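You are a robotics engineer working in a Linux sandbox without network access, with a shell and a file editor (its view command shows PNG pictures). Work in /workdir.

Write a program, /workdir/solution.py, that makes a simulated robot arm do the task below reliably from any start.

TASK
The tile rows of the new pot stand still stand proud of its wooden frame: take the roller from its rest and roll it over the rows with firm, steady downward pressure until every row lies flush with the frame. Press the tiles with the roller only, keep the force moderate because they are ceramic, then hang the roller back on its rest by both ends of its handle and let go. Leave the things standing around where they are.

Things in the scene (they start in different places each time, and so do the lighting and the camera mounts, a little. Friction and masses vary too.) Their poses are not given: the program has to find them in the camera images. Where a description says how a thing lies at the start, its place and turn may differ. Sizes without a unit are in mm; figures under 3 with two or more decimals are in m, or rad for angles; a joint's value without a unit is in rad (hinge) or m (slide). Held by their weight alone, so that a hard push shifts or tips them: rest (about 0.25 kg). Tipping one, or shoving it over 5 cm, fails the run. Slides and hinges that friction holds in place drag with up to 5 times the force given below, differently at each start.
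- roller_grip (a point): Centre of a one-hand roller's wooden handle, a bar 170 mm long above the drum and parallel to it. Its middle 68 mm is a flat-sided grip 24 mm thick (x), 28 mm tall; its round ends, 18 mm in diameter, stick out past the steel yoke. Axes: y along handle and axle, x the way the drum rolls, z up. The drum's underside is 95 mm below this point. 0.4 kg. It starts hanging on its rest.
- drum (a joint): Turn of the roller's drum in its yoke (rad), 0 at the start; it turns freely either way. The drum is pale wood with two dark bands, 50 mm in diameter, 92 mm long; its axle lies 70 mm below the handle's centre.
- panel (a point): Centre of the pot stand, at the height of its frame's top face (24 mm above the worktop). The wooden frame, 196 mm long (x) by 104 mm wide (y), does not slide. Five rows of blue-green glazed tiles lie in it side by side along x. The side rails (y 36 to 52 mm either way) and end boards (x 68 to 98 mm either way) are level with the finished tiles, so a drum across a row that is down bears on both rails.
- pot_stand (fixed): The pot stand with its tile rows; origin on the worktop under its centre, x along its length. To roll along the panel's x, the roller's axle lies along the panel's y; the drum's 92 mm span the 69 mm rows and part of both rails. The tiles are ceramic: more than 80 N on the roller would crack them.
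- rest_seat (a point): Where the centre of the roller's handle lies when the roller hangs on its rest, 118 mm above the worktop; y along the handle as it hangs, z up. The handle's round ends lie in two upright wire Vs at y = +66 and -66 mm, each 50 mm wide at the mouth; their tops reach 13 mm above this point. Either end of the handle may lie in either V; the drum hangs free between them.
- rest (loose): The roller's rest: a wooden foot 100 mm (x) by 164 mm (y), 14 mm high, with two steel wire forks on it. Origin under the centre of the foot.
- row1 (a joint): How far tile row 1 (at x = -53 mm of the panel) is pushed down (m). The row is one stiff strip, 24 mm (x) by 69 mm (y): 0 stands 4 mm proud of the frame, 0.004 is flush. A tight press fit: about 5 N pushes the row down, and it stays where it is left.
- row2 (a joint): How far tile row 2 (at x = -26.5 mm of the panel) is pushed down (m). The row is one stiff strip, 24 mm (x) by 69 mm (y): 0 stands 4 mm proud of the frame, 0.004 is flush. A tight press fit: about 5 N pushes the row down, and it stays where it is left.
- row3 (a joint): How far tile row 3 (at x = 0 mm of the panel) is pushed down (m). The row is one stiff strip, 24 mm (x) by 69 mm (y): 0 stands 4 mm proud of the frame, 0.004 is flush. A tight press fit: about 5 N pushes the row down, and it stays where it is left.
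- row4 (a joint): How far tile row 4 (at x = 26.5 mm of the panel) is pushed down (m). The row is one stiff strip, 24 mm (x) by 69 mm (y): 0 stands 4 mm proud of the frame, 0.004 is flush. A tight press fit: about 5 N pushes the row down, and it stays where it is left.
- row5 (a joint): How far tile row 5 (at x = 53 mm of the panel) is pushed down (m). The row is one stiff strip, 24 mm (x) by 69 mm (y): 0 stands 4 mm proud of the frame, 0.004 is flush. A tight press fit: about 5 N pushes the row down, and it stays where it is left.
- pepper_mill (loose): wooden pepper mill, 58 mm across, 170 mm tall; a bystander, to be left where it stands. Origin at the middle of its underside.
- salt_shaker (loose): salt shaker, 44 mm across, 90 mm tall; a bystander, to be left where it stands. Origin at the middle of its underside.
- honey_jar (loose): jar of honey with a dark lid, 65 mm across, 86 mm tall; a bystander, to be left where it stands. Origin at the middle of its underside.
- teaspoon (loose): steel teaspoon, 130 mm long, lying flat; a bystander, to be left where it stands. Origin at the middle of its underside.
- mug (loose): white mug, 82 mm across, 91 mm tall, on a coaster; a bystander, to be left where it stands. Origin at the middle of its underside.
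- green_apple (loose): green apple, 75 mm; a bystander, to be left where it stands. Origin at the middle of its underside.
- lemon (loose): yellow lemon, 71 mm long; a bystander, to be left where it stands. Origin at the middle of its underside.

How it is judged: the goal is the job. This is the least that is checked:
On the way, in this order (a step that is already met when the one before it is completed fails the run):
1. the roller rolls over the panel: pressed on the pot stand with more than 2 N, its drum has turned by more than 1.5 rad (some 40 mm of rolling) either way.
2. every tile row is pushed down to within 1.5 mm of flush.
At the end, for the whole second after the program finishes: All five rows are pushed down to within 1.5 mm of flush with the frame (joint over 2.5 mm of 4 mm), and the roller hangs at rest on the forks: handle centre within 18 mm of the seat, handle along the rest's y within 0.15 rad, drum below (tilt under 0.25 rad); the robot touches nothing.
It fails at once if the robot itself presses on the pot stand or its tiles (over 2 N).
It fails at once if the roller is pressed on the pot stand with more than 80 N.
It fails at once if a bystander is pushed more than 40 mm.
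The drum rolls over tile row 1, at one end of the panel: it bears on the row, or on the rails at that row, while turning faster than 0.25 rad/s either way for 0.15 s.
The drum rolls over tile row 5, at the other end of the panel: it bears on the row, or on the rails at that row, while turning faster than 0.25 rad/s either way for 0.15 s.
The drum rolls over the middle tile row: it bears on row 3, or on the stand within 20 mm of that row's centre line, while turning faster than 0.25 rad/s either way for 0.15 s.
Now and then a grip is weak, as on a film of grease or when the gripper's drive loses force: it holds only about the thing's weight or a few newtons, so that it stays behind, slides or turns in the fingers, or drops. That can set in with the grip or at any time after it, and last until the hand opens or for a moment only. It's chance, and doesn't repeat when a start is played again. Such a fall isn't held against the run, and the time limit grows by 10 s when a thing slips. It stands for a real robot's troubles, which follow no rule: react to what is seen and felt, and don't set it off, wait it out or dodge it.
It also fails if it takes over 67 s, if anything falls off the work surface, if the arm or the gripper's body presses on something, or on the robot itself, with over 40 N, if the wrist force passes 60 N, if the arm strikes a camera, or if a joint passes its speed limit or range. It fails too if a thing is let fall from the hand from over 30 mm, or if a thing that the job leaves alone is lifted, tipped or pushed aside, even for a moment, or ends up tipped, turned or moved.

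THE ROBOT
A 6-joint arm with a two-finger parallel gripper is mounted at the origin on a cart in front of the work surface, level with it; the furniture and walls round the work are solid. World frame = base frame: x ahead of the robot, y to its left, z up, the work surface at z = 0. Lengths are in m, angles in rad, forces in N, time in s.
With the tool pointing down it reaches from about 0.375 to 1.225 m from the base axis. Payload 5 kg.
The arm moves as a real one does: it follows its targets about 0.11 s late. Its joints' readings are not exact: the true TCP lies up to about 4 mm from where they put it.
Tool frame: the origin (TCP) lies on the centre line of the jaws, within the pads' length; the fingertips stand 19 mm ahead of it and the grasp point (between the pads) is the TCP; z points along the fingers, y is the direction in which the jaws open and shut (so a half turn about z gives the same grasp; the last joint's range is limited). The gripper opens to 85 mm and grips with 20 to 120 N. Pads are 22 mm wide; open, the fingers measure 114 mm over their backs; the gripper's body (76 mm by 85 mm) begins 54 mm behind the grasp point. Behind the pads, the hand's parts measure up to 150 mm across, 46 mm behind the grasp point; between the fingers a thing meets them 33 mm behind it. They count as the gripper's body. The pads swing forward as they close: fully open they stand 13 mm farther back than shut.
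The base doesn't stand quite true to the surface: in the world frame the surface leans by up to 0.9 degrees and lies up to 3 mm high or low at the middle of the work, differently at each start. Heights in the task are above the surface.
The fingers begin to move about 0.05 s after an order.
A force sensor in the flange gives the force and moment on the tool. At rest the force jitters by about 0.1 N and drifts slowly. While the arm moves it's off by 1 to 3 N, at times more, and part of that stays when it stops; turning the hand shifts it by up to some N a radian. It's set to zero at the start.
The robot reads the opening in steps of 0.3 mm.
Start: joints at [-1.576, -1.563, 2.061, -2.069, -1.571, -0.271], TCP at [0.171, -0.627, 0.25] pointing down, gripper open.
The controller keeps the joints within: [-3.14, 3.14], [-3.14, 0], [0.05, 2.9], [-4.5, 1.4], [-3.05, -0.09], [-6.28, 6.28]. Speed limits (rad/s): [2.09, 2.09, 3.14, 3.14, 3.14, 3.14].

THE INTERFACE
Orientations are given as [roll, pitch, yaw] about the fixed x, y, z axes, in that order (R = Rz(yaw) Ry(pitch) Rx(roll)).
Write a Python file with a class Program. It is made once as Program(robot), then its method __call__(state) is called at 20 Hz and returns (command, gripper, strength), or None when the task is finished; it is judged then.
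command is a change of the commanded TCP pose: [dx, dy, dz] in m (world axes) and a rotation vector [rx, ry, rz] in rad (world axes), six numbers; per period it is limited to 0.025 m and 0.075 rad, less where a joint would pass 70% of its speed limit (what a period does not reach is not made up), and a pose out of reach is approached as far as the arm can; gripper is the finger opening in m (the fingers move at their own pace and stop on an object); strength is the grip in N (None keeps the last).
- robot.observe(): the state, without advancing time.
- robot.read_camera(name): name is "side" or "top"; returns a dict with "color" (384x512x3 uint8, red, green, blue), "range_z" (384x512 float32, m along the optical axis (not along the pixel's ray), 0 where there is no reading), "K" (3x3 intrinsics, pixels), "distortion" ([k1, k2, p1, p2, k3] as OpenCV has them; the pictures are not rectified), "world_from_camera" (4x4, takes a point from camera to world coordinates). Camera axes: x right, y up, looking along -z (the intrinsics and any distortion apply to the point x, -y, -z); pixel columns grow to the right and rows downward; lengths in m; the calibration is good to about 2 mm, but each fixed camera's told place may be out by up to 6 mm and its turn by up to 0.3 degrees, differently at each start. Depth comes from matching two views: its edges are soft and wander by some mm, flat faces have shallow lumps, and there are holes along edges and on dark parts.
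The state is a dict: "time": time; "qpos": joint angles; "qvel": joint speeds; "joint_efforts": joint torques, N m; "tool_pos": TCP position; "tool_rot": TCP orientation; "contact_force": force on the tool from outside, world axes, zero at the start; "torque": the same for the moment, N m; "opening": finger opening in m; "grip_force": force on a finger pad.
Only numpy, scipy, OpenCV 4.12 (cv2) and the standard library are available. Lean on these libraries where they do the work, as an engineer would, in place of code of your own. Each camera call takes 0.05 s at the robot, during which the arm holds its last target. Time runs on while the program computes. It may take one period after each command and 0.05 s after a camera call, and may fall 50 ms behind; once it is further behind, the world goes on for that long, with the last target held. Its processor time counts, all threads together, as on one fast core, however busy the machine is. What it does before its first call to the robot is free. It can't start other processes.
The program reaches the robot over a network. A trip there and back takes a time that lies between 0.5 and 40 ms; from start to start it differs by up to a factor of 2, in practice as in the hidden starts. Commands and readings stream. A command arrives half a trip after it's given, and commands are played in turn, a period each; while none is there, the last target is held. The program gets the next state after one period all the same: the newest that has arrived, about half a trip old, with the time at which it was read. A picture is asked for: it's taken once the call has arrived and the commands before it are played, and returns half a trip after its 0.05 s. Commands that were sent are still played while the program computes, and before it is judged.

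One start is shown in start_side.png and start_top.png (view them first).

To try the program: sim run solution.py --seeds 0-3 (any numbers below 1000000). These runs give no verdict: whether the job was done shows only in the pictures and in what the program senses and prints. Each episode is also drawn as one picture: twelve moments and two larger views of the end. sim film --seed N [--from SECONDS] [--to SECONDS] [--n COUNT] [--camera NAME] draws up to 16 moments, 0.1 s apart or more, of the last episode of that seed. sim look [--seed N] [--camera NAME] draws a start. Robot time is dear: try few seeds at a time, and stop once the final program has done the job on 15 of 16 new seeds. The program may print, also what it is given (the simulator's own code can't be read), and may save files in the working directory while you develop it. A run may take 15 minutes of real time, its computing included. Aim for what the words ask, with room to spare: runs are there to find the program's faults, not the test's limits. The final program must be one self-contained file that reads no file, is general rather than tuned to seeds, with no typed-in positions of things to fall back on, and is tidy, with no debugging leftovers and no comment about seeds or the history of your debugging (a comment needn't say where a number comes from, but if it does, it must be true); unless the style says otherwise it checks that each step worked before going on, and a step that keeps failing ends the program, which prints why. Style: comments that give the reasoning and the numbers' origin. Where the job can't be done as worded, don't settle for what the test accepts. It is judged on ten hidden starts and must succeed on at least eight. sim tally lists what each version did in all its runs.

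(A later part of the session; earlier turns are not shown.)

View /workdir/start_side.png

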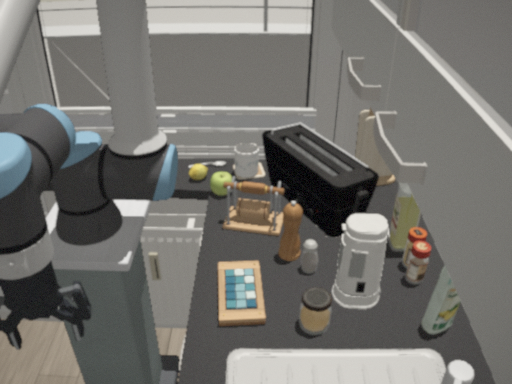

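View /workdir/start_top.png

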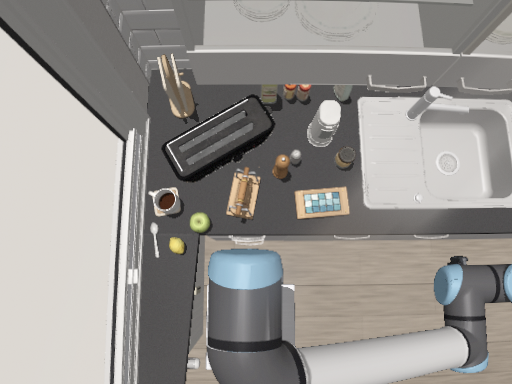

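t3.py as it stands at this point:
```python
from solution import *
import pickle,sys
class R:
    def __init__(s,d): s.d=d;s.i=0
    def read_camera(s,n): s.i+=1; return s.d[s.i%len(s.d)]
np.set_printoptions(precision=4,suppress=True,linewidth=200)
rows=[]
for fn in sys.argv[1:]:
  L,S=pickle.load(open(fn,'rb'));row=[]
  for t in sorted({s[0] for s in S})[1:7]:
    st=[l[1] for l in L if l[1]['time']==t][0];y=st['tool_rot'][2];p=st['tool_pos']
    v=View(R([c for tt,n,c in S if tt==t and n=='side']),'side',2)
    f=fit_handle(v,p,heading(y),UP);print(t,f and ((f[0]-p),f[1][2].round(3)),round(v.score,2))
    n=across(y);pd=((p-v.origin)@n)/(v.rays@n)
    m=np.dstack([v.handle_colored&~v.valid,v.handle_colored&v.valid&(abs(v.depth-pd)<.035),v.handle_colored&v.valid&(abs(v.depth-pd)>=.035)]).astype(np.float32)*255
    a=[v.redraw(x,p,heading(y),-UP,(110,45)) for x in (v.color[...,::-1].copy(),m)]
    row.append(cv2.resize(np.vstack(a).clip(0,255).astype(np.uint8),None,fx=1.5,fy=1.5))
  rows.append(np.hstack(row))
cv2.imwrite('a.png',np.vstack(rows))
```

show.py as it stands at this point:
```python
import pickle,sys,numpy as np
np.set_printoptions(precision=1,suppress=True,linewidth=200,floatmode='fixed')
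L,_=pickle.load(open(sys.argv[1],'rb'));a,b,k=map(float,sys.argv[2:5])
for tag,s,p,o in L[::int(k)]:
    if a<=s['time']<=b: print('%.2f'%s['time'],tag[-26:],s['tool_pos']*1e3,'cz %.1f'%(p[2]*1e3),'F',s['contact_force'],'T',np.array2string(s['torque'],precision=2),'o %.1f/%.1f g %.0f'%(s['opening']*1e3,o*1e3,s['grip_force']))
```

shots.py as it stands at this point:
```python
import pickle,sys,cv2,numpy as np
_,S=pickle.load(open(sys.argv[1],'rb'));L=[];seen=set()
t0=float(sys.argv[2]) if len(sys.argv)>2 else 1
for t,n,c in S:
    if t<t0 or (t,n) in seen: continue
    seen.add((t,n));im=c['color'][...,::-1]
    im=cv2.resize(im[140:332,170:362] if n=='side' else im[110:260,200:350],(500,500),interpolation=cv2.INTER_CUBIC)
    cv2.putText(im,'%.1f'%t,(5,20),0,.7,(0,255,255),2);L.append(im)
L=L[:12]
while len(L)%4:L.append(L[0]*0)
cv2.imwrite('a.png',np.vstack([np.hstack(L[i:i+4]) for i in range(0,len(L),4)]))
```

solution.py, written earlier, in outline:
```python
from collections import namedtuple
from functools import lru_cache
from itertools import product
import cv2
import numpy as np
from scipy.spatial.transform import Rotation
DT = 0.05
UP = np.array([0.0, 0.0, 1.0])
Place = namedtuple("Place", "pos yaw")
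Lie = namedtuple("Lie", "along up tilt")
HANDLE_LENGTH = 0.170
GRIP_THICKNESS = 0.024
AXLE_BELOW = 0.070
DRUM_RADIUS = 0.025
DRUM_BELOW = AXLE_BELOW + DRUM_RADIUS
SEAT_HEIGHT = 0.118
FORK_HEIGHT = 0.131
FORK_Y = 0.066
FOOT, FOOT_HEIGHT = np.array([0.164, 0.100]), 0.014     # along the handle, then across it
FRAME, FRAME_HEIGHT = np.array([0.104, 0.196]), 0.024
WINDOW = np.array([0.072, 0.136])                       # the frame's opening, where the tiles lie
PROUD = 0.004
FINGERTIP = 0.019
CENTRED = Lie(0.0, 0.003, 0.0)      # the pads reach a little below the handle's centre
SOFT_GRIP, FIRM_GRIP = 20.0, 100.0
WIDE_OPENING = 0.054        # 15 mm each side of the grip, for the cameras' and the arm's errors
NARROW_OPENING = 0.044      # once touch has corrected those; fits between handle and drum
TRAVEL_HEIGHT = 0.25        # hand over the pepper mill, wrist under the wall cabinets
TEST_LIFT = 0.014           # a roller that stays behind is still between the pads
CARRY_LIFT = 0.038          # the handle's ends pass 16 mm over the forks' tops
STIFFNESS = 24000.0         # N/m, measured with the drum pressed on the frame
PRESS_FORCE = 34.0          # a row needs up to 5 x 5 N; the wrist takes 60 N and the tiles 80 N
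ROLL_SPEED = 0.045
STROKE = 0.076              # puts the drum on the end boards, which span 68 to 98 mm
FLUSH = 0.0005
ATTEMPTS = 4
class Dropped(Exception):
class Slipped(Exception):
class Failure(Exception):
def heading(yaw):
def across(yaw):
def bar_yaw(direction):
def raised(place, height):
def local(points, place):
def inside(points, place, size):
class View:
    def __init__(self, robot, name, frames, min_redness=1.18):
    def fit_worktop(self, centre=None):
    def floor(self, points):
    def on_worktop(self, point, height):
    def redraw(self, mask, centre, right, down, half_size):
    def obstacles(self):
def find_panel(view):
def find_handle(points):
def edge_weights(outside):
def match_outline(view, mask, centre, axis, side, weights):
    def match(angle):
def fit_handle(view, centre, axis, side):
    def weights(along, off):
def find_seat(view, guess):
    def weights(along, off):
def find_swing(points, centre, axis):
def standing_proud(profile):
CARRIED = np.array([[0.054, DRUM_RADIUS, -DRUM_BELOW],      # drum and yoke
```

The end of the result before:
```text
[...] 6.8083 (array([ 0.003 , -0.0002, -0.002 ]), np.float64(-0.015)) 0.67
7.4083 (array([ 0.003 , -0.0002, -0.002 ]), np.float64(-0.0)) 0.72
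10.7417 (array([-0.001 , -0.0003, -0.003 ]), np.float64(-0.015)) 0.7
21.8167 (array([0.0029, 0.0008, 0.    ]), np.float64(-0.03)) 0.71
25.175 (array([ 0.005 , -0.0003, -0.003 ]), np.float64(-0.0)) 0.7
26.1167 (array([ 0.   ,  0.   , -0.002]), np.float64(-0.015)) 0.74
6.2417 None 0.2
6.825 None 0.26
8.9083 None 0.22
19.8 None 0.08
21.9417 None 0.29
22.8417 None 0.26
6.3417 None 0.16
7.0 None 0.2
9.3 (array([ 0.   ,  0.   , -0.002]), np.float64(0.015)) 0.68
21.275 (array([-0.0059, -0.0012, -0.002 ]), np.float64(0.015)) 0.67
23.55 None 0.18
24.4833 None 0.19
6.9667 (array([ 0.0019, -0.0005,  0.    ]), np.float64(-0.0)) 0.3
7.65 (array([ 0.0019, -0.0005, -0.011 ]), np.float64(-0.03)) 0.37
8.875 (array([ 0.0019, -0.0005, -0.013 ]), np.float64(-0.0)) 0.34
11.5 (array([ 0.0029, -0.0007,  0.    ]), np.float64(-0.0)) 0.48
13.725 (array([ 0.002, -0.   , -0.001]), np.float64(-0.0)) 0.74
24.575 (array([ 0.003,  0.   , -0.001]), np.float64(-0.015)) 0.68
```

```bash
cd /workdir; sed -i 's/row=\[\]$/row=[];View._rays.clear()/' t3.py; OMP_NUM_THREADS=1 python3 t3.py data/r16475774.pkl data/r16479312.pkl data/r16533255.pkl
sed -i '/view.score = score/d' solution.py
cat > inject.py <<'E'

_W = Program
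class Program(_W):
    t0 = None; done = False
    def see_handle(s, place):
        l = super().see_handle(place); print('     lie %.1f' % s.arm.state['time'], l and np.round(l, 3)); return l
    def __call__(s, st):
        out = super().__call__(st)
        if out is None or FRAC is None: return out
        if s.t0 is None and s.L[-1][0].startswith('roll_flush/bring') and s.flush == BACK:
            a, b = s.seat.pos, s.on_panel(STROKE * np.sign(local(s.seat.pos, s.panel)[1])).pos
            f = (st['tool_pos'] - a)[:2] @ (b - a)[:2] / np.sum((b - a)[:2] ** 2)
            if (f < FRAC if BACK else f > FRAC): s.t0 = st['time']; print('INJECT', s.t0)
        if s.t0 is not None and st['time'] < s.t0 + 0.25: return out[0], 0.030, 20
        return out
E
mk(){ (cat solution.py wrap.py; echo "FRAC=$1; BACK=$2"; cat inject.py) > dev.py; }; mk 0.6 False; sim run dev.py --seeds 10
```

```text
6.2417 (array([-0.001 ,  0.0003,  0.004 ]), np.float64(-0.0)) 0.63
6.825 (array([-0.001 ,  0.0003,  0.004 ]), np.float64(-0.0)) 0.69
8.9083 (array([0.   , 0.   , 0.002]), np.float64(-0.0)) 0.74
19.8 (array([-0.002 ,  0.0004,  0.003 ]), np.float64(-0.0)) 0.71
21.9417 (array([ 0.0019, -0.0006,  0.003 ]), np.float64(0.015)) 0.73
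22.8417 (array([-0.0019,  0.0006,  0.003 ]), np.float64(-0.0)) 0.7
6.3417 (array([-0.001 ,  0.0002, -0.001 ]), np.float64(0.015)) 0.67
7.0 (array([ 0.   ,  0.   , -0.001]), np.float64(0.015)) 0.72
9.3 (array([ 0.002 ,  0.0004, -0.002 ]), np.float64(0.015)) 0.7
21.275 (array([-0.0059, -0.0012, -0.003 ]), np.float64(0.03)) 0.69
23.55 (array([-0.0078,  0.0019, -0.001 ]), np.float64(0.015)) 0.72
24.4833 (array([-0.0078,  0.0019, -0.001 ]), np.float64(0.015)) 0.7
6.9667 (array([ 0.0029, -0.0007,  0.    ]), np.float64(-0.0)) 0.63
7.65 (array([ 0.0029, -0.0007, -0.011 ]), np.float64(-0.03)) 0.68
8.875 (array([ 0.0039, -0.0009, -0.013 ]), np.float64(-0.0)) 0.64
11.5 (array([ 0.0039, -0.0009,  0.    ]), np.float64(-0.0)) 0.69
13.725 (array([ 0.002, -0.   , -0.001]), np.float64(-0.0)) 0.74
24.575 (array([ 0.003,  0.   , -0.001]), np.float64(-0.015)) 0.75
seed 10: ran (60.03 s, 1.28 s of it while the program computed)
  peaks (forces smoothed over 0.04 s; joint_speed as a share of its limit): {'wrist_N': 34.63, 'joint_speed': 0.46}
  printed:
      0.0 s: roller at [0.452 0.007 0.118], panel at [ 0.49  -0.291  0.021]
         lie 7.0 [ 0.001  0.008 -0.   ]
         lie 7.6 [-0.002 -0.001 -0.   ]
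    INJECT 9.2333
      9.7 s: the roller has left the fingers
         lie 10.8 None
     10.8 s: the roller is not on its rest; looking for it
     13.5 s: its handle is at [ 0.477 -0.15   0.03 ], the drum swung out by 1.47 rad
         lie 24.1 [ 0.005  0.002 -0.075]
     24.1 s: the roller has moved in the fingers by [ 0.005  0.002 -0.075]
         lie 27.4 [-0.008 -0.001  0.015]
         lie 31.7 [-0.007  0.    -0.   ]
         lie 31.7 [-0.005  0.    -0.   ]
     35.0 s: the grip is not good; gripping again
         lie 35.4 [-0.006  0.     0.015]
         lie 37.8 [ 0.002 -0.001 -0.   ]
         lie 40.1 [ 0.003 -0.002 -0.   ]
     51.0 s: rolled with 34 N; the highest row stands 0.1 mm proud
         lie 51.5 [ 0.004 -0.002 -0.   ]
         lie 53.8 [ 0.005 -0.002 -0.   ]
         lie 56.9 [ 0.006  0.    -0.   ]
         lie 58.4 [ 0.005  0.    -0.   ]
     58.4 s: done: the rows are flush and the roller hangs on its rest
    data/r17520977.pkl
seed 10 drawn, picture: /workdir/pics/film_30_10.png
1 run
```

```bash
cd /workdir; sim film --seed 10 --from 9 --to 32 --n 16; python3 show.py data/r17520977.pkl 17.5 35.2 3 | cut -c1-150; python3 shots.py data/r17520977.pkl 10
```

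View /workdir/a.png

```text
picture: /workdir/pics/part_0_10.png
17.60 _roller/pick_up/touch_down [ 477.5 -148.9   76.6] cz 73.3 F [-0.1 -2.4 -0.1] T [0.18 0.02 0.07] o 44.1/44.0 g 0
17.75 _roller/pick_up/touch_down [ 477.4 -148.9   73.9] cz 70.3 F [-0.2 -2.4  0.8] T [0.19 0.02 0.07] o 44.1/44.0 g 0
17.90 _roller/pick_up/touch_down [ 477.4 -148.9   70.9] cz 67.3 F [-0.1 -1.9  0.3] T [0.18 0.02 0.07] o 44.1/44.0 g 0
18.05 _roller/pick_up/touch_down [ 477.4 -148.9   67.9] cz 64.3 F [ 0.3 -2.0  0.5] T [0.18 0.02 0.07] o 44.1/44.0 g 0
18.20 _roller/pick_up/touch_down [ 477.4 -148.9   64.9] cz 61.3 F [ 0.2 -2.5  0.3] T [0.18 0.02 0.07] o 44.1/44.0 g 0
18.35 _roller/pick_up/touch_down [ 477.4 -148.9   61.9] cz 58.3 F [ 0.1 -1.5  0.5] T [0.18 0.04 0.07] o 44.1/44.0 g 0
18.50 _roller/pick_up/touch_down [ 477.4 -148.9   58.9] cz 55.3 F [-0.1 -2.4 -0.1] T [0.18 0.01 0.06] o 44.1/44.0 g 0
18.65 _roller/pick_up/touch_down [ 477.4 -148.9   55.9] cz 52.9 F [-0.3 -1.8  0.2] T [0.18 0.01 0.07] o 44.1/44.0 g 0
18.80 _roller/pick_up/touch_down [ 477.4 -148.9   53.3] cz 51.7 F [-0.1 -2.2 -0.4] T [0.19 0.02 0.08] o 44.1/44.0 g 0
18.95 _roller/pick_up/touch_down [ 477.4 -148.9   52.0] cz 50.5 F [-0.3 -2.0  0.8] T [0.19 0.02 0.07] o 44.1/44.0 g 0
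19.10 _roller/pick_up/touch_down [ 477.4 -148.9   50.8] cz 49.3 F [-0.5 -1.5  0.2] T [0.18 0.02 0.07] o 44.1/44.0 g 0
19.25 _roller/pick_up/touch_down [ 477.4 -148.9   49.6] cz 48.1 F [-0.2 -2.0  0.7] T [0.18 0.02 0.07] o 44.1/44.0 g 0
19.40 _roller/pick_up/touch_down [ 477.4 -148.9   48.4] cz 46.9 F [ 0.0 -1.9  0.7] T [0.18 0.02 0.07] o 44.1/44.0 g 0
19.55 ecover_roller/pick_up/wait [ 477.4 -148.9   47.2] cz 46.9 F [-0.1 -2.1  0.4] T [0.18 0.02 0.07] o 44.1/44.0 g 0
19.70 recover_roller/pick_up [ 477.4 -148.9   46.9] cz 46.9 F [-0.3 -1.8  0.4] T [0.18 0.02 0.07] o 42.4/38.0 g 0
19.85 recover_roller/pick_up [ 477.4 -148.9   46.9] cz 46.9 F [-0.1 -2.2  0.5] T [0.18 0.01 0.07] o 36.4/32.0 g 0
20.00 recover_roller/pick_up [ 477.4 -148.9   46.9] cz 46.9 F [-0.1 -2.2  0.7] T [0.19 0.02 0.07] o 30.5/26.0 g 0
20.15 r_roller/pick_up/grip/wait [ 477.4 -148.8   46.9] cz 46.9 F [-1.7 -1.3  2.4] T [0.15 0.33 0.04] o 26.1/0.0 g 83
20.30 r_roller/pick_up/grip/wait [ 477.4 -148.9   47.0] cz 46.9 F [-1.1 -1.2  2.3] T [0.19 0.17 0.07] o 25.6/0.0 g 99
20.45 recover_roller/move [ 477.4 -148.9   47.0] cz 47.7 F [-0.7 -1.3  2.4] T [0.19 0.17 0.07] o 25.6/0.0 g 99
20.60 recover_roller/move [ 477.3 -148.8   47.7] cz 59.2 F [-0.5 -2.1 -4.1] T [0.17 0.14 0.08] o 25.6/0.0 g 99
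20.75 recover_roller/move [ 477.0 -148.6   56.7] cz 82.7 F [ 1.0 -2.2 -6.8] T [0.17 0.11 0.06] o 25.6/0.0 g 99
20.90 recover_roller/move [ 477.1 -148.7   77.8] cz 114.8 F [-0.3 -2.6 -5.0] T [0.15 0.11 0.07] o 25.6/0.0 g 99
21.05 recover_roller/move [ 477.3 -148.8  108.1] cz 150.4 F [ 0.7 -0.3 -4.1] T [0.16 0.11 0.06] o 25.6/0.0 g 99
21.20 recover_roller/move [ 477.4 -148.9  143.0] cz 184.2 F [-0.6 -3.0 -4.3] T [0.16 0.11 0.07] o 25.6/0.0 g 99
21.35 recover_roller/move [ 477.5 -148.9  177.2] cz 211.1 F [-0.1 -1.5 -2.2] T [0.15 0.10 0.06] o 25.6/0.0 g 99
21.50 recover_roller/move [ 477.5 -148.9  205.5] cz 226.9 F [ 0.8 -1.4 -4.9] T [0.16 0.11 0.07] o 25.6/0.0 g 99
21.65 recover_roller/bring/move [ 477.5 -148.9  223.6] cz 230.0 F [-0.9 -1.8 -3.4] T [0.16 0.11 0.08] o 25.6/0.0 g 99
21.80 recover_roller/bring/move [ 477.3 -148.4  229.4] cz 230.6 F [ 0.3 -2.2 -4.1] T [0.11 0.09 0.07] o 25.6/0.0 g 99
21.95 recover_roller/bring/move [ 476.5 -144.0  230.2] cz 231.8 F [ 0.7 -3.8 -3.3] T [0.08 0.11 0.09] o 25.6/0.0 g 99
22.10 recover_roller/bring/move [ 474.9 -133.8  231.3] cz 233.6 F [-0.3 -3.5 -3.5] T [0.08 0.12 0.09] o 25.6/0.0 g 99
22.25 recover_roller/bring/move [ 472.5 -118.3  233.0] cz 235.8 F [ 0.6 -3.3 -2.9] T [0.06 0.12 0.09] o 25.6/0.0 g 99
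22.40 recover_roller/bring/move [469.5 -98.9 235.1] cz 238.2 F [-0.9 -1.9 -4.2] T [0.05 0.14 0.11] o 25.6/0.0 g 99
22.55 recover_roller/bring/move [466.1 -77.0 237.5] cz 240.7 F [ 1.1 -4.1 -5.2] T [0.05 0.14 0.13] o 25.6/0.0 g 99
22.70 recover_roller/bring/move [462.6 -54.4 239.9] cz 243.0 F [ 1.6 -4.4 -4.2] T [0.03 0.13 0.13] o 25.6/0.0 g 99
22.85 recover_roller/bring/move [459.2 -33.0 242.2] cz 244.9 F [ 0.6 -2.5 -2.5] T [0.03 0.11 0.12] o 25.6/0.0 g 99
23.00 recover_roller/bring/move [456.3 -14.5 244.2] cz 246.3 F [ 2.4 -3.7 -3.2] T [0.03 0.10 0.15] o 25.6/0.0 g 99
23.15 recover_roller/bring/move [454.1  -0.4 245.8] cz 247.1 F [ 1.7 -3.5 -3.1] T [0.04 0.07 0.15] o 25.6/0.0 g 99
23.30 ler/hang_roller/bring/move [452.7   8.1 246.7] cz 246.4 F [ 2.5 -4.1 -3.0] T [0.04 0.06 0.14] o 25.6/0.0 g 99
23.45 ler/hang_roller/bring/move [452.4  10.8 246.1] cz 233.6 F [ 1.9 -4.0 -2.4] T [-0.02  0.06  0.15] o 25.6/0.0 g 99
23.60 ler/hang_roller/bring/move [452.5  11.0 235.8] cz 210.8 F [ 2.5 -3.8 -1.8] T [-0.05  0.07  0.14] o 25.6/0.0 g 99
23.75 ler/hang_roller/bring/move [452.5  11.0 215.1] cz 188.1 F [ 3.0 -3.2 -2.2] T [-0.08  0.05  0.13] o 25.6/0.0 g 99
23.90 ler/hang_roller/bring/move [452.3  11.1 192.3] cz 175.3 F [ 3.3 -3.1 -3.5] T [-0.08  0.04  0.13] o 25.6/0.0 g 99
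24.05 ang_roller/check_hold/wait [452.1  11.1 177.5] cz 174.3 F [ 2.3 -4.8 -4.4] T [-0.07  0.05  0.14] o 25.6/0.0 g 99
24.35 roller/set_down/bring/move [452.2  11.1 174.1] cz 174.3 F [ 2.2 -3.6 -3.1] T [-0.06  0.05  0.13] o 25.6/0.0 g 99
24.50 roller/set_down/bring/move [451.4  10.8 174.1] cz 174.0 F [ 2.5 -4.3 -3.1] T [-0.05  0.00  0.15] o 25.6/0.0 g 99
24.65 _down/touch_down/tare/wait [448.2  10.1 173.8] cz 173.9 F [ 3.0 -3.8 -3.0] T [-0.13  0.24  0.14] o 25.6/0.0 g 99
24.80 r/set_down/touch_down/tare [446.3   9.7 173.6] cz 173.9 F [ 2.4 -3.4 -3.4] T [-0.14  0.31  0.15] o 25.6/0.0 g 99
24.95 roller/set_down/touch_down [446.3   9.6 173.7] cz 172.9 F [ 2.7 -3.4 -3.1] T [-0.13  0.27  0.15] o 25.6/0.0 g 99
25.10 roller/set_down/touch_down [446.3   9.6 173.0] cz 169.9 F [ 2.4 -3.5 -3.2] T [-0.13  0.26  0.15] o 25.6/0.0 g 99
25.25 roller/set_down/touch_down [446.3   9.6 170.2] cz 166.9 F [ 2.0 -3.9 -3.3] T [-0.12  0.26  0.14] o 25.6/0.0 g 99
25.40 roller/set_down/touch_down [446.3   9.6 167.3] cz 163.9 F [ 2.2 -3.8 -3.5] T [-0.13  0.27  0.15] o 25.6/0.0 g 99
25.55 roller/set_down/touch_down [446.3   9.6 164.3] cz 160.9 F [ 2.7 -3.9 -4.0] T [-0.12  0.27  0.15] o 25.6/0.0 g 99
25.70 roller/set_down/touch_down [446.3   9.6 161.3] cz 157.9 F [ 1.4 -3.5 -3.3] T [-0.14  0.27  0.14] o 25.6/0.0 g 99
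25.85 roller/set_down/touch_down [446.3   9.6 158.3] cz 154.9 F [ 3.0 -3.3 -2.9] T [-0.13  0.27  0.13] o 25.6/0.0 g 99
26.00 roller/set_down/touch_down [446.3   9.6 155.3] cz 151.9 F [ 2.5 -3.5 -2.9] T [-0.14  0.27  0.15] o 25.6/0.0 g 99
26.15 roller/set_down/touch_down [446.3   9.6 152.3] cz 148.9 F [ 2.8 -3.9 -3.3] T [-0.13  0.27  0.15] o 25.6/0.0 g 99
26.30 roller/set_down/touch_down [446.3   9.6 149.3] cz 145.9 F [ 2.5 -4.1 -3.4] T [-0.13  0.27  0.15] o 25.6/0.0 g 99
26.45 roller/set_down/touch_down [446.3   9.6 146.3] cz 142.9 F [ 1.6 -3.7 -3.1] T [-0.13  0.27  0.14] o 25.6/0.0 g 99
26.60 roller/set_down/touch_down [446.3   9.6 143.3] cz 139.9 F [ 2.8 -3.7 -3.1] T [-0.13  0.27  0.15] o 25.6/0.0 g 99
26.75 roller/set_down/touch_down [446.2   9.6 140.4] cz 138.7 F [ 2.0 -3.2 -3.3] T [-0.13  0.27  0.14] o 25.6/0.0 g 99
26.90 roller/set_down/touch_down [446.2   9.6 138.7] cz 137.5 F [ 2.0 -3.7 -3.3] T [-0.13  0.26  0.13] o 25.6/0.0 g 99
27.05 roller/set_down/touch_down [446.3   9.6 137.5] cz 136.3 F [ 2.1 -3.8 -3.1] T [-0.16  0.25  0.14] o 25.6/0.0 g 99
27.20 roller/set_down/touch_down [446.3   9.6 136.4] cz 135.1 F [ 2.7 -3.9 -2.2] T [-0.26  0.27  0.16] o 25.6/0.0 g 99
27.35 roller/set_down/touch_down [446.3   9.6 135.2] cz 133.9 F [ 2.7 -4.1 -1.6] T [-0.24  0.30  0.14] o 25.6/0.0 g 99
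27.65 recover_roller [446.5   9.5 134.8] cz 134.8 F [ 2.8 -4.0 -0.1] T [-0.34  0.26  0.17] o 25.6/26.2 g 99
27.80 recover_roller [446.4   9.5 134.8] cz 134.8 F [ 2.6 -4.1 -1.8] T [-0.25  0.21  0.16] o 26.9/28.1 g 50
27.95 recover_roller [446.3   9.6 134.7] cz 134.8 F [ 2.3 -3.9 -3.1] T [-0.21  0.23  0.14] o 28.6/30.0 g 5
28.10 recover_roller [446.4   9.5 134.8] cz 134.8 F [ 2.1 -3.0  0.1] T [0.15 0.26 0.15] o 30.5/31.8 g 2
28.25 recover_roller [446.5   9.6 134.8] cz 134.8 F [ 1.8 -2.7  0.8] T [0.21 0.25 0.16] o 32.4/33.7 g 3
28.40 recover_roller [446.6   9.5 134.9] cz 134.8 F [ 1.9 -3.2  2.4] T [-0.01  0.19  0.14] o 34.3/35.6 g 2
28.55 recover_roller [446.8   9.3 135.2] cz 134.8 F [ 2.8 -5.4  2.3] T [-0.53  0.02  0.10] o 36.2/37.5 g 1
28.70 recover_roller [446.5   9.5 134.9] cz 134.8 F [ 2.2 -3.7 -0.0] T [0.03 0.21 0.14] o 38.1/39.4 g 0
28.85 recover_roller/wait [446.5   9.5 134.8] cz 134.8 F [ 2.3 -3.7 -0.1] T [0.03 0.21 0.14] o 40.0/40.0 g 0
29.00 recover_roller/wait [446.5   9.5 134.9] cz 134.8 F [ 2.4 -3.2  0.1] T [0.02 0.21 0.14] o 40.0/40.0 g 0
29.15 recover_roller/wait [446.5   9.5 134.9] cz 134.8 F [ 2.2 -3.4  0.2] T [0.03 0.21 0.13] o 40.0/40.0 g 0
29.30 recover_roller/wait [446.5   9.5 134.9] cz 134.8 F [ 2.6 -3.3  0.0] T [0.03 0.21 0.14] o 40.0/40.0 g 0
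29.45 recover_roller/wait [446.5   9.5 134.9] cz 134.8 F [ 2.1 -3.5  0.1] T [0.03 0.21 0.14] o 40.0/40.0 g 0
29.60 recover_roller/wait [446.5   9.5 134.8] cz 134.8 F [ 2.1 -3.5  0.3] T [0.02 0.21 0.14] o 40.0/40.0 g 0
29.75 recover_roller/wait [446.5   9.5 134.9] cz 134.8 F [ 2.7 -3.5 -0.1] T [0.02 0.21 0.14] o 40.0/40.0 g 0
29.90 recover_roller/wait [446.5   9.5 134.9] cz 134.8 F [ 2.0 -3.5 -0.0] T [0.03 0.21 0.14] o 40.0/40.0 g 0
30.05 cover_roller/withdraw/wait [446.5   9.5 134.9] cz 134.8 F [ 2.6 -3.7 -0.2] T [0.03 0.21 0.14] o 40.0/44.0 g 0
30.20 cover_roller/withdraw/wait [446.5   9.5 134.9] cz 134.8 F [ 1.8 -3.5  0.3] T [0.02 0.21 0.14] o 44.1/44.0 g 0
30.35 cover_roller/withdraw/wait [446.5   9.5 134.8] cz 134.8 F [ 2.1 -3.4  0.2] T [0.03 0.21 0.13] o 44.1/44.0 g 0
30.50 cover_roller/withdraw/move [446.4   9.5 135.0] cz 142.8 F [ 2.3 -3.5  0.1] T [0.02 0.21 0.14] o 44.1/44.0 g 0
30.65 cover_roller/withdraw/move [446.3   9.6 141.1] cz 162.0 F [ 2.9 -3.2 -2.1] T [0.05 0.20 0.14] o 44.1/44.0 g 0
30.80 cover_roller/withdraw/move [446.5   9.5 158.1] cz 181.1 F [ 2.8 -4.1  0.5] T [0.04 0.21 0.15] o 44.1/44.0 g 0
30.95 cover_roller/withdraw/move [446.7   9.5 177.3] cz 189.1 F [ 2.3 -3.4 -0.6] T [0.04 0.19 0.14] o 44.1/44.0 g 0
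31.10 cover_roller/withdraw/wait [446.8   9.4 187.7] cz 189.1 F [ 3.0 -3.0 -0.4] T [0.05 0.19 0.14] o 44.1/44.0 g 0
31.25 withdraw/wait [446.6   9.5 189.0] cz 189.1 F [ 2.3 -3.9 -0.3] T [0.05 0.19 0.14] o 44.1/44.0 g 0
31.40 withdraw/wait [446.5   9.5 189.1] cz 189.1 F [ 2.3 -4.0 -0.6] T [0.05 0.20 0.15] o 44.1/44.0 g 0
31.55 withdraw/wait [446.5   9.5 189.1] cz 189.1 F [ 2.5 -3.5 -0.5] T [0.05 0.19 0.14] o 44.1/44.0 g 0
31.70 take_roller/bring/move [446.5   9.5 189.1] cz 188.1 F [ 2.3 -3.5 -0.9] T [0.06 0.20 0.14] o 44.1/54.0 g 0
32.21 take_roller/bring/move [446.6   9.5 188.1] cz 175.3 F [ 1.8 -4.2 -0.0] T [0.05 0.22 0.14] o 53.0/54.0 g 0
32.36 take_roller/bring/move [446.9   9.5 177.9] cz 152.6 F [ 1.7 -4.8  0.4] T [0.02 0.19 0.14] o 54.1/54.0 g 0
32.51 take_roller/bring/move [447.2   9.5 157.1] cz 129.8 F [ 2.4 -3.2  0.1] T [0.03 0.15 0.13] o 54.1/54.0 g 0
32.66 take_roller/bring/move [447.4   9.7 134.3] cz 117.0 F [ 2.2 -3.1 -0.2] T [0.05 0.09 0.13] o 54.1/54.0 g 0
32.81 er/close_centred/tare/wait [447.4   9.8 119.5] cz 116.1 F [ 2.7 -4.2 -0.9] T [0.07 0.06 0.14] o 54.1/54.0 g 0
32.96 _roller/close_centred/tare [447.5   9.8 116.2] cz 116.1 F [ 2.1 -3.8  0.4] T [0.05 0.06 0.12] o 54.1/54.0 g 0
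33.11 take_roller/close_centred [447.6   9.8 116.1] cz 116.1 F [ 1.8 -3.8  0.7] T [0.06 0.07 0.12] o 54.1/52.0 g 0
33.26 take_roller/close_centred [447.6   9.8 116.1] cz 116.1 F [ 2.1 -4.0  0.5] T [0.06 0.07 0.12] o 51.1/49.0 g 0
33.41 take_roller/close_centred [447.6   9.8 116.1] cz 116.1 F [ 2.0 -3.9  0.6] T [0.06 0.06 0.12] o 48.1/46.0 g 0
33.56 take_roller/close_centred [447.6   9.8 116.1] cz 116.1 F [ 2.0 -3.8  0.3] T [0.06 0.06 0.12] o 45.2/43.0 g 0
33.71 take_roller/close_centred [447.6   9.8 116.1] cz 116.1 F [ 1.9 -3.8  0.6] T [0.05 0.07 0.12] o 42.2/40.0 g 0
33.86 take_roller/close_centred [447.6   9.8 116.1] cz 116.1 F [ 2.0 -3.7  0.8] T [0.06 0.07 0.12] o 39.2/37.0 g 0
34.01 take_roller/close_centred [447.6   9.8 116.1] cz 116.1 F [ 2.1 -3.9  0.7] T [0.06 0.06 0.13] o 36.2/34.0 g 0
34.16 take_roller/close_centred [447.6   9.8 116.1] cz 116.1 F [ 1.8 -4.0  0.6] T [0.06 0.07 0.12] o 33.2/31.0 g 0
34.31 take_roller/close_centred [447.6   9.8 116.1] cz 116.1 F [ 1.9 -3.8  0.6] T [0.06 0.06 0.13] o 30.2/28.0 g 0
34.46 take_roller/close_centred [447.6   9.8 116.1] cz 116.1 F [ 2.0 -4.0  0.6] T [0.06 0.06 0.13] o 27.2/25.0 g 0
34.61 er/close_centred/grip/wait [447.6   9.8 116.1] cz 116.1 F [ 1.6 -2.7  0.6] T [0.35 0.11 0.09] o 24.2/0.0 g 3
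34.76 er/close_centred/grip/wait [447.6   9.8 116.1] cz 116.1 F [ 1.4 -3.0  2.4] T [0.29 0.20 0.11] o 22.8/0.0 g 98
34.91 er/close_centred/grip/wait [447.7   9.8 116.1] cz 116.1 F [ 2.7 -3.9  0.5] T [ 0.10 -0.13  0.12] o 23.7/0.0 g 28
35.06 take_roller/wait [447.6   9.8 116.1] cz 116.1 F [ 2.1 -3.9  0.5] T [0.07 0.07 0.13] o 26.1/44.0 g 0
```

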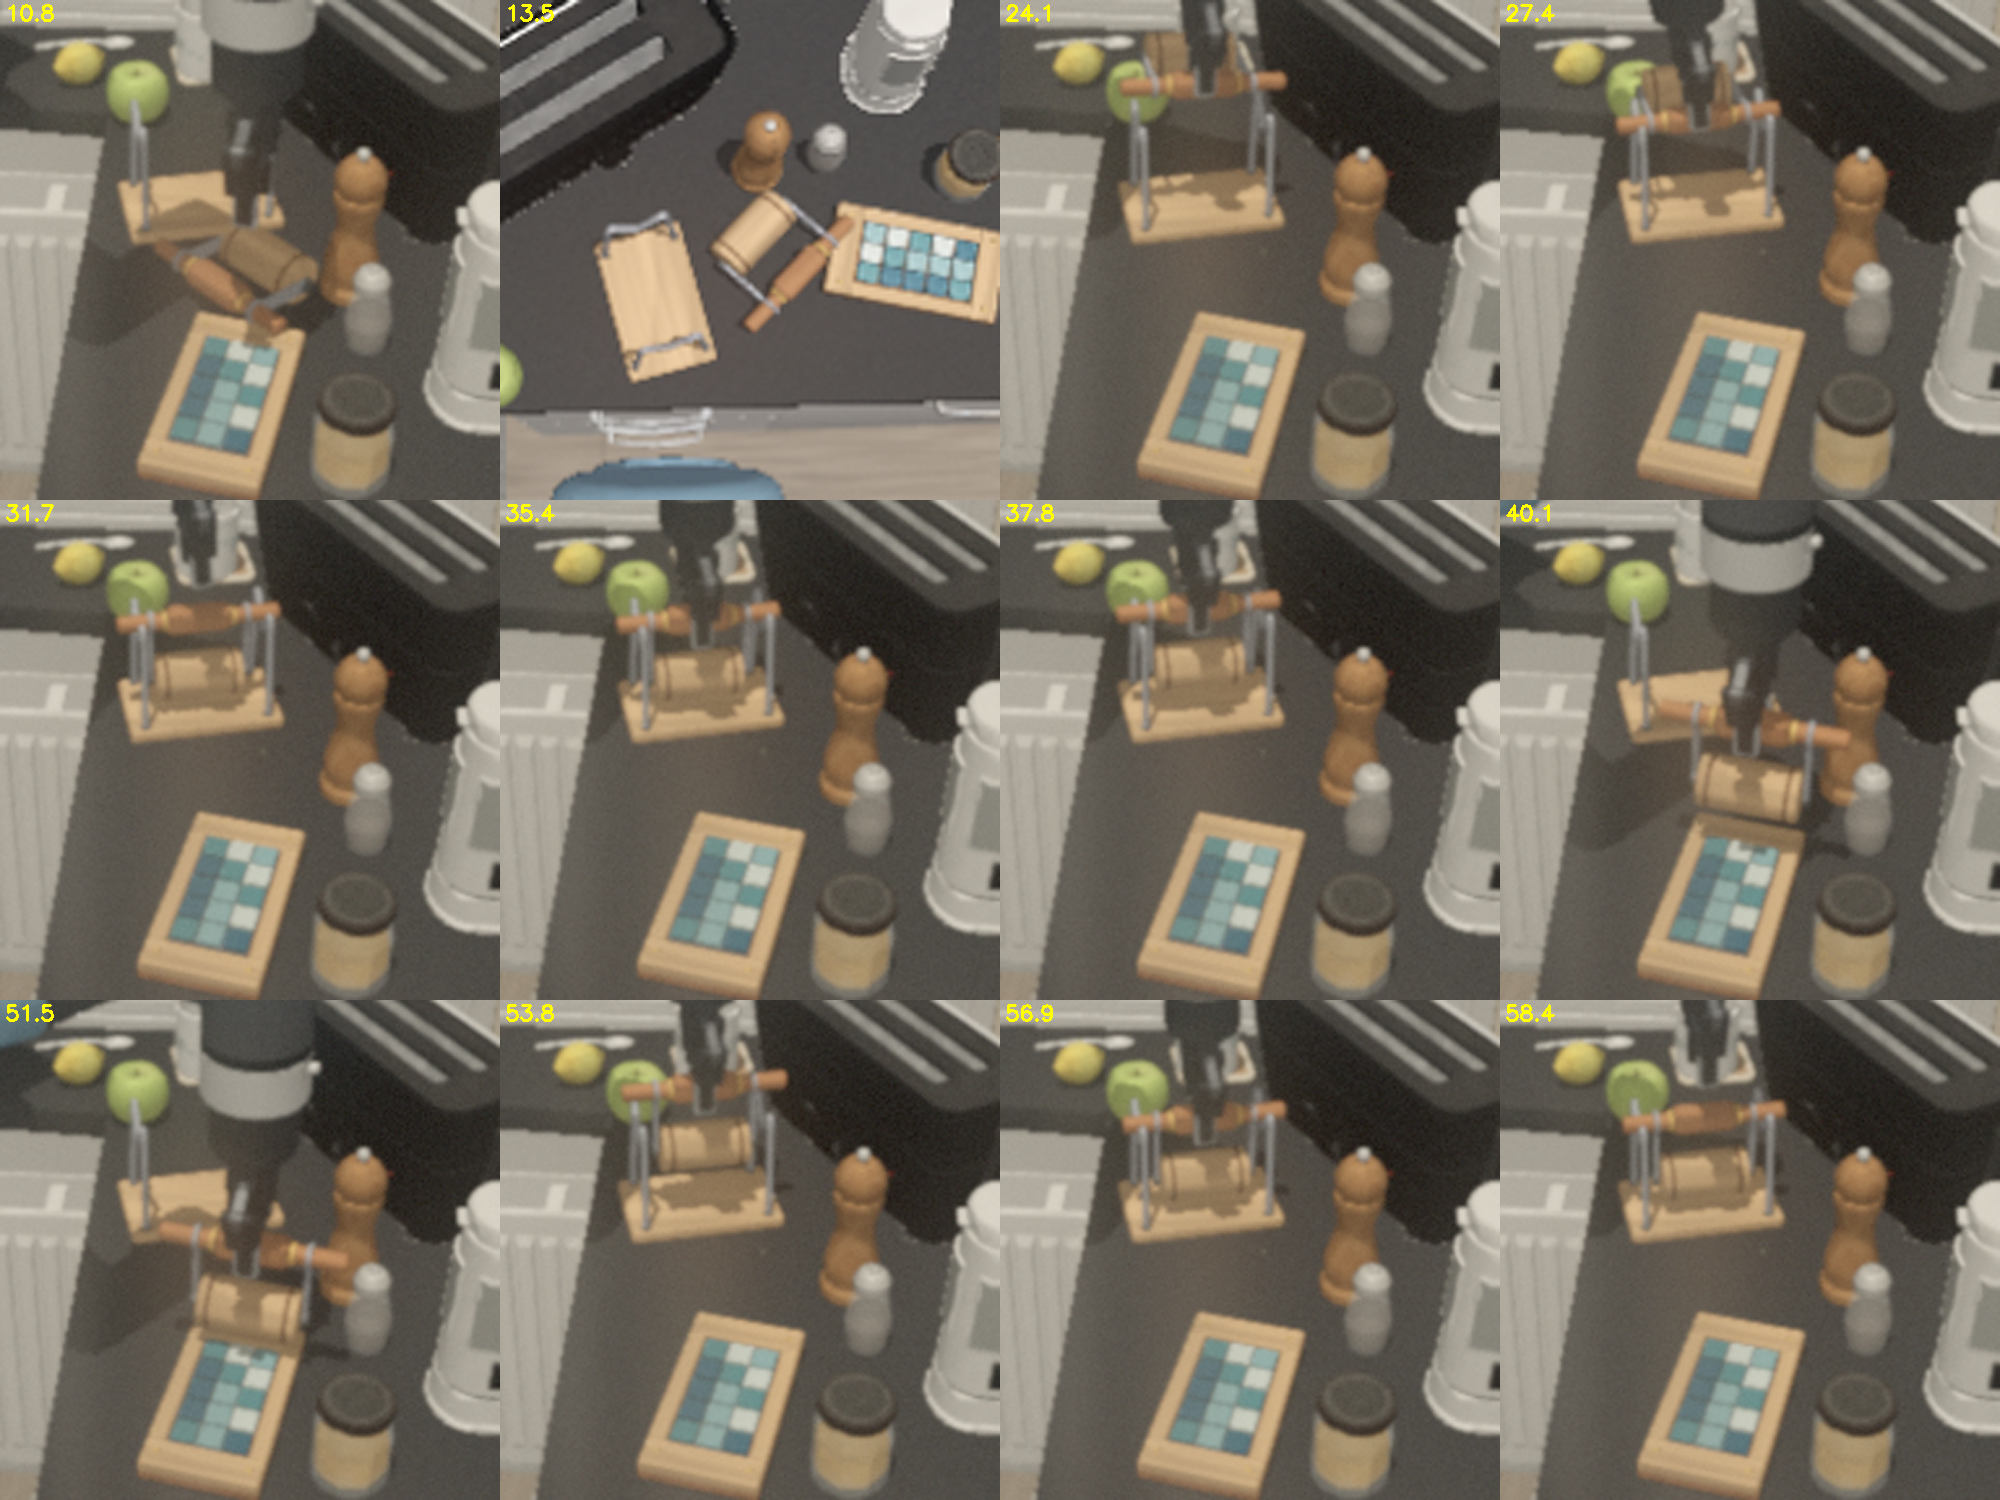

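```bash
cd /workdir; mk(){ (cat solution.py wrap.py; echo "FRAC=$1; BACK=$2"; cat inject.py) > $3; }; mk 0.35 False devA.py; mk 0.97 True devB.py; mk 0.8 False devC.py
(sim run devA.py --seeds 11 > A.txt &  sim run devB.py --seeds 18 > B.txt & sim run devC.py --seeds 14 > C.txt; wait); cat A.txt B.txt C.txt
```

```text
seed 11: ran (56.5 s, 1.22 s of it while the program computed)
  peaks (forces smoothed over 0.04 s; joint_speed as a share of its limit): {'wrist_N': 34.33, 'joint_speed': 0.45}
  printed:
      0.0 s: roller at [ 0.437 -0.019  0.117], panel at [ 0.455 -0.215  0.024]
         lie 6.9 [0.006 0.001 0.015]
         lie 7.5 [-0.001 -0.001 -0.   ]
    INJECT 8.8583
      9.4 s: the roller has left the fingers
         lie 10.4 None
     10.4 s: the roller is not on its rest; looking for it
     13.3 s: its handle is at [ 0.4   -0.146  0.032], the drum swung out by 1.50 rad
         lie 23.3 [-0.001  0.001  0.015]
         lie 26.4 [-0.003  0.001 -0.   ]
         lie 30.7 [-0.002 -0.001  0.03 ]
         lie 30.7 [-0.002 -0.001  0.015]
         lie 34.5 [-0.001 -0.001  0.015]
         lie 36.8 [-0.002 -0.001 -0.   ]
     47.9 s: rolled with 34 N; the highest row stands 0.1 mm proud
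         lie 48.3 [-0.003 -0.002  0.015]
         lie 50.6 [-0.001 -0.001  0.03 ]
         lie 53.5 [0.    0.    0.015]
         lie 54.9 [-0.002  0.     0.015]
     54.9 s: done: the rows are flush and the roller hangs on its rest
    data/r17812449.pkl
seed 11 drawn, picture: /workdir/pics/film_33_11.png
1 run
seed 18: ran (43.52 s, 0.81 s of it while the program computed)
  peaks (forces smoothed over 0.04 s; joint_speed as a share of its limit): {'wrist_N': 35.43, 'joint_speed': 0.39}
  printed:
      0.0 s: roller at [ 0.436 -0.222  0.115], panel at [0.476 0.045 0.023]
         lie 6.3 [0.    0.008 0.015]
         lie 6.8 [-0.001  0.     0.015]
         lie 9.2 [-0.001  0.     0.03 ]
     19.4 s: rolled with 34 N; the highest row stands 0.1 mm proud
         lie 19.9 [-0.001  0.     0.03 ]
    INJECT 20.7167
     21.2 s: the roller has left the fingers
         lie 22.2 None
     22.2 s: the roller is not on its rest; looking for it
     25.0 s: its handle is at [ 0.446 -0.184  0.022], the drum swung out by 1.59 rad
         lie 34.6 [-0.002  0.001 -0.   ]
         lie 37.6 [-0.004  0.    -0.   ]
         lie 41.9 [-0.004 -0.001 -0.   ]
     41.9 s: done: the rows are flush and the roller hangs on its rest
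    data/r17737522.pkl
seed 18 drawn, picture: /workdir/pics/film_32_18.png
1 run
seed 14: ran (56.77 s, 0.98 s of it while the program computed)
  peaks (forces smoothed over 0.04 s; joint_speed as a share of its limit): {'wrist_N': 35.36, 'joint_speed': 0.45}
  printed:
      0.0 s: roller at [ 0.452 -0.202  0.118], panel at [ 0.441 -0.011  0.023]
         lie 6.5 [-0.002 -0.006 -0.   ]
         lie 7.1 [ 0.    -0.001 -0.   ]
    INJECT 8.875
         lie 9.2 [-0.003 -0.035 -0.   ]
      9.2 s: the roller has moved in the fingers by [-0.003 -0.035 -0.   ]
      9.4 s: the roller has left the fingers
         lie 10.4 None
     10.4 s: the roller is not on its rest; looking for it
     13.4 s: its handle is at [ 0.451 -0.049  0.035], the drum swung out by -1.74 rad
         lie 23.6 [-0.002  0.002 -0.015]
         lie 26.9 [-0.001 -0.001 -0.   ]
         lie 31.1 [ 0.001  0.001 -0.   ]
         lie 31.1 [ 0.001  0.001 -0.   ]
         lie 35.4 [ 0.    -0.002 -0.   ]
         lie 37.4 [ 0.001 -0.001 -0.   ]
     48.4 s: rolled with 34 N; the highest row stands 0.1 mm proud
         lie 48.8 [-0.001 -0.001  0.015]
         lie 50.8 [-0.001 -0.001 -0.   ]
         lie 53.8 [-0.001 -0.001 -0.   ]
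         lie 55.2 [ 0.002 -0.001 -0.   ]
     55.2 s: done: the rows are flush and the roller hangs on its rest
    data/r17798809.pkl
seed 14 drawn, picture: /workdir/pics/film_31_14.png
1 run
```

```bash
cd /workdir; cat > fall.py <<'E'
import pickle,sys,cv2,numpy as np
R=[]
for f in sys.argv[1:]:
    _,S=pickle.load(open(f,'rb'))
    T=[x for x in S if x[1]=='top'];t=T[-1][0];Sd=[x for x in S if x[1]=='side']
    ims=[T[0][2]['color'][110:260,200:350],T[-1][2]['color'][110:260,200:350],Sd[0][2]['color'][140:332,170:362],Sd[-1][2]['color'][140:332,170:362]]
    R.append(np.hstack([cv2.resize(i[...,::-1],(450,450),interpolation=2) for i in ims]))
cv2.imwrite('a.png',np.vstack(R))
E
python3 fall.py data/r17812449.pkl data/r17737522.pkl data/r17798809.pkl; python3 - <<'E'
import pickle,numpy as np
for f in ('17812449','17737522','17798809'):
    L,_=pickle.load(open(f'/workdir/data/r{f}.pkl','rb'))
    for key in ('pick_up/touch_down','pick_up/grip','hang_roller/set_down','recover_roller'):
        F=np.array([l[1]['contact_force'] for l in L if (l[0]==key if key=='recover_roller' else key in l[0] and 'recover' in l[0])]);print(f,key,np.ptp(F,axis=0).round(1))
E
```

View /workdir/a.png

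```text
17812449 pick_up/touch_down [1.4 1.6 1.9]
17812449 pick_up/grip [3.9 2.5 9.3]
17812449 hang_roller/set_down [1.6 1.9 3.9]
17812449 recover_roller [1.5 2.4 8.1]
17737522 pick_up/touch_down [1.7 2.6 2.4]
17737522 pick_up/grip [ 1.6  1.8 11.7]
17737522 hang_roller/set_down [1.3 2.3 5.8]
17737522 recover_roller [1.3 2.1 5.5]
17798809 pick_up/touch_down [1.1 1.3 1.7]
17798809 pick_up/grip [ 2.7  0.9 11.2]
17798809 hang_roller/set_down [1.8 1.3 3.7]
17798809 recover_roller [ 2.7  3.4 10.3]
```

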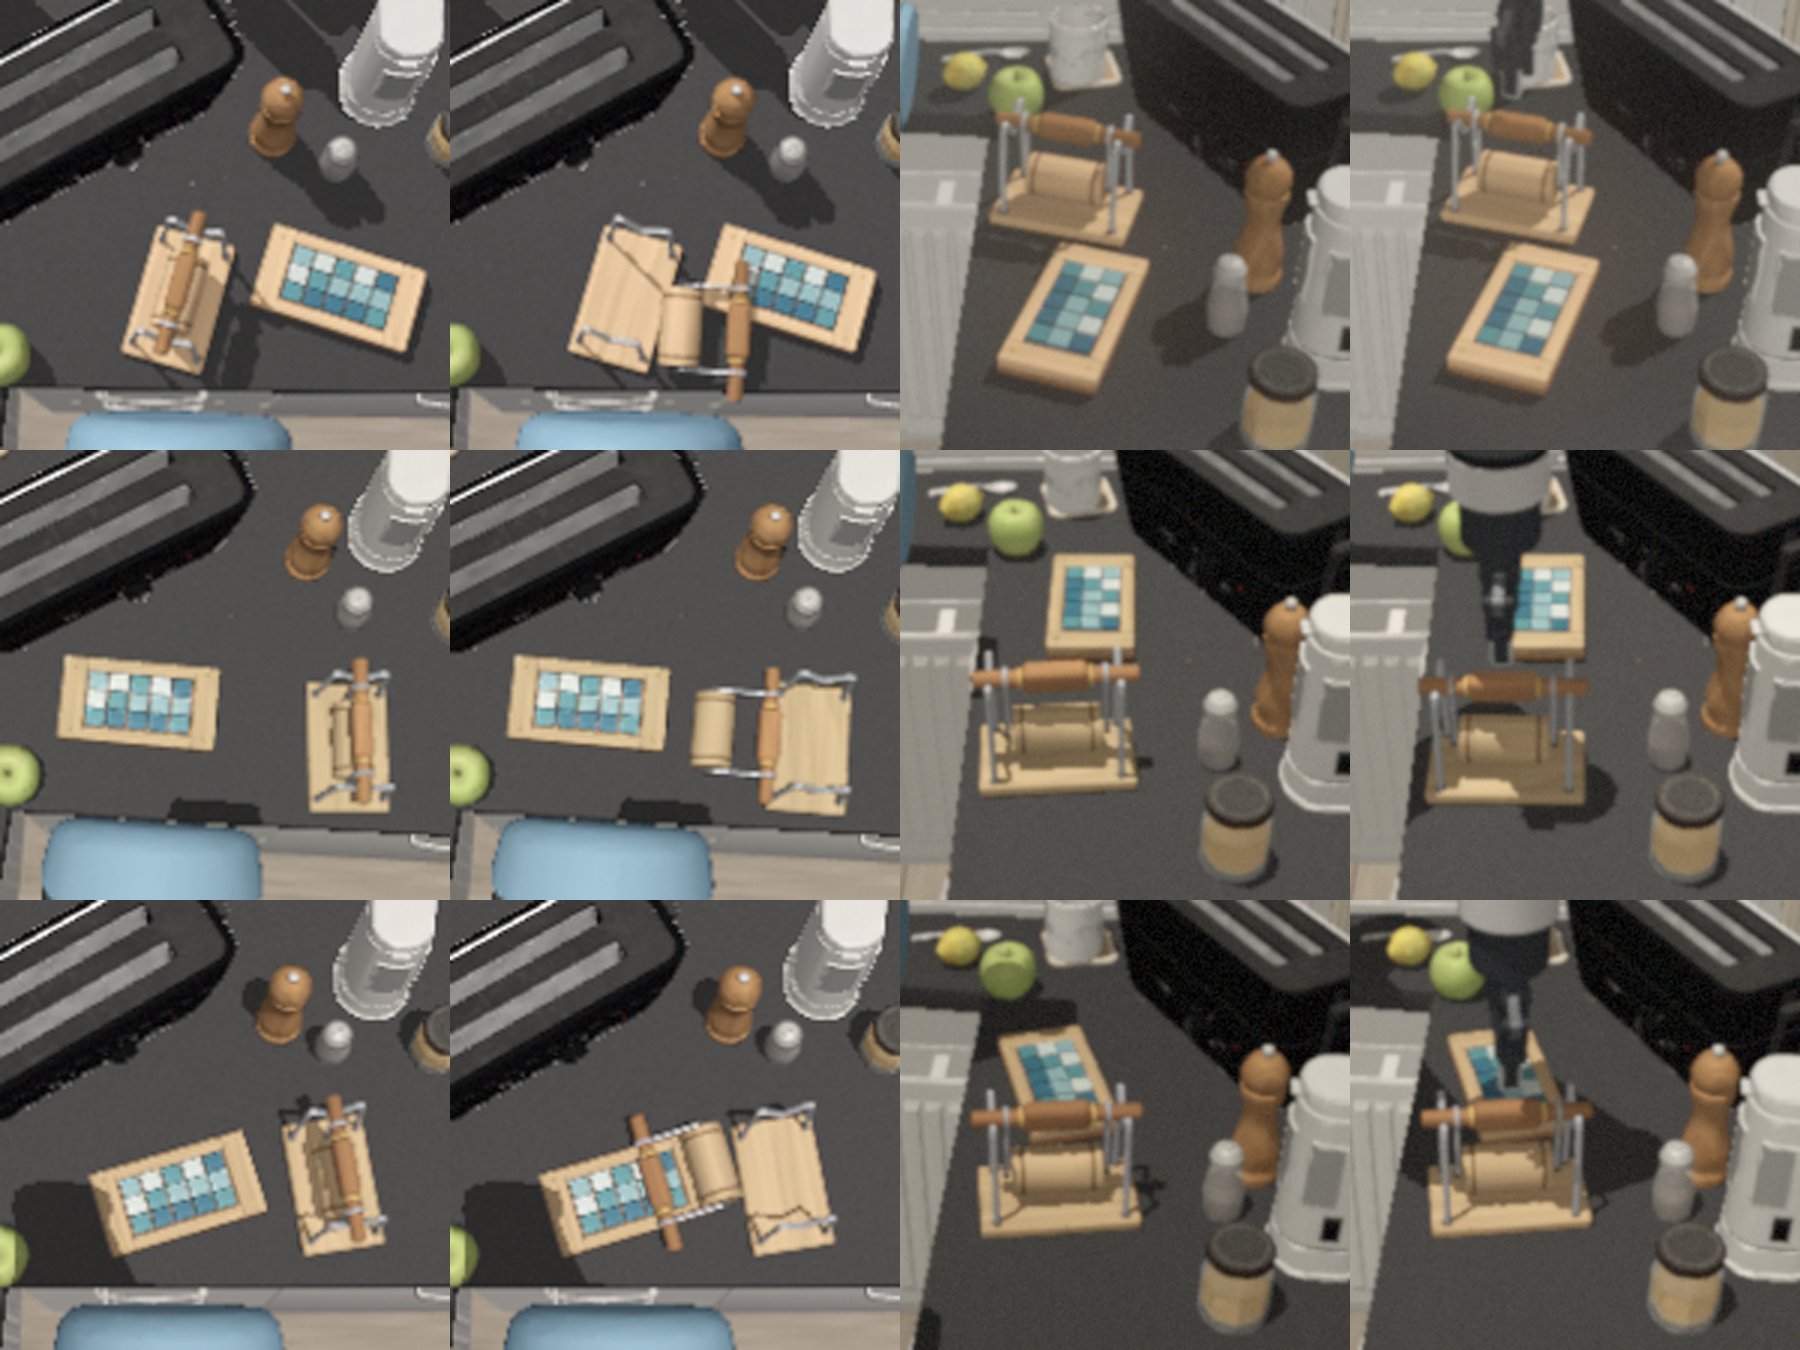

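```bash
cd /workdir; cat > t6.py <<'E'
from solution import *
import pickle
class R:
    def __init__(s,d): s.d=d;s.i=0
    def read_camera(s,n): s.i+=1; return s.d[n][s.i%len(s.d[n])]
np.set_printoptions(precision=3,suppress=True)
for i in (8,9,10):
  d=pickle.load(open(f'data/s{i}.pkl','rb'));View._rays.clear()
  for n in ('top','side'):
    v=View(R(d),n,3);P=v.points[v.valid];P=P[(P[:,2]>.4)&(P[:,0]>.5)&(P[:,1]<.1)&(P[:,1]>-.45)]
    h=P[P[:,0]<.645];t=v.points[v.valid];t=t[(abs(t[:,0]-.65)<.1)&(abs(t[:,1]-.12)<.1)&(t[:,2]<.3)]
    print(n,'handle x',np.percentile(h[:,0],[2,50]),'y',np.percentile(h[:,1],[2,98]),'z',np.percentile(h[:,2],[2,50,98]),'door',np.percentile(P[:,0],[20]),np.percentile(P[:,2],[3]),'toaster',np.percentile(t[:,2],[99]))
E
OMP_NUM_THREADS=1 python3 t6.py
```

```text
top handle x [0.636 0.64 ] y [-0.42  -0.298] z [0.563 0.577 0.582] door [0.672] [0.551] toaster [0.192]
side handle x [0.637 0.641] y [-0.434 -0.328] z [0.56  0.578 0.585] door [0.67] [0.544] toaster [0.188]
top handle x [0.642 0.644] y [-0.39  -0.327] z [0.571 0.58  0.585] door [0.679] [0.555] toaster [0.194]
side handle x [0.636 0.64 ] y [-0.421 -0.305] z [0.56  0.575 0.582] door [0.669] [0.546] toaster [0.187]
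top handle x [0.641 0.642] y [-0.403 -0.326] z [0.558 0.569 0.574] door [0.677] [0.546] toaster [0.19]
side handle x [0.638 0.642] y [-0.425 -0.312] z [0.563 0.578 0.585] door [0.671] [0.549] toaster [0.197]
```

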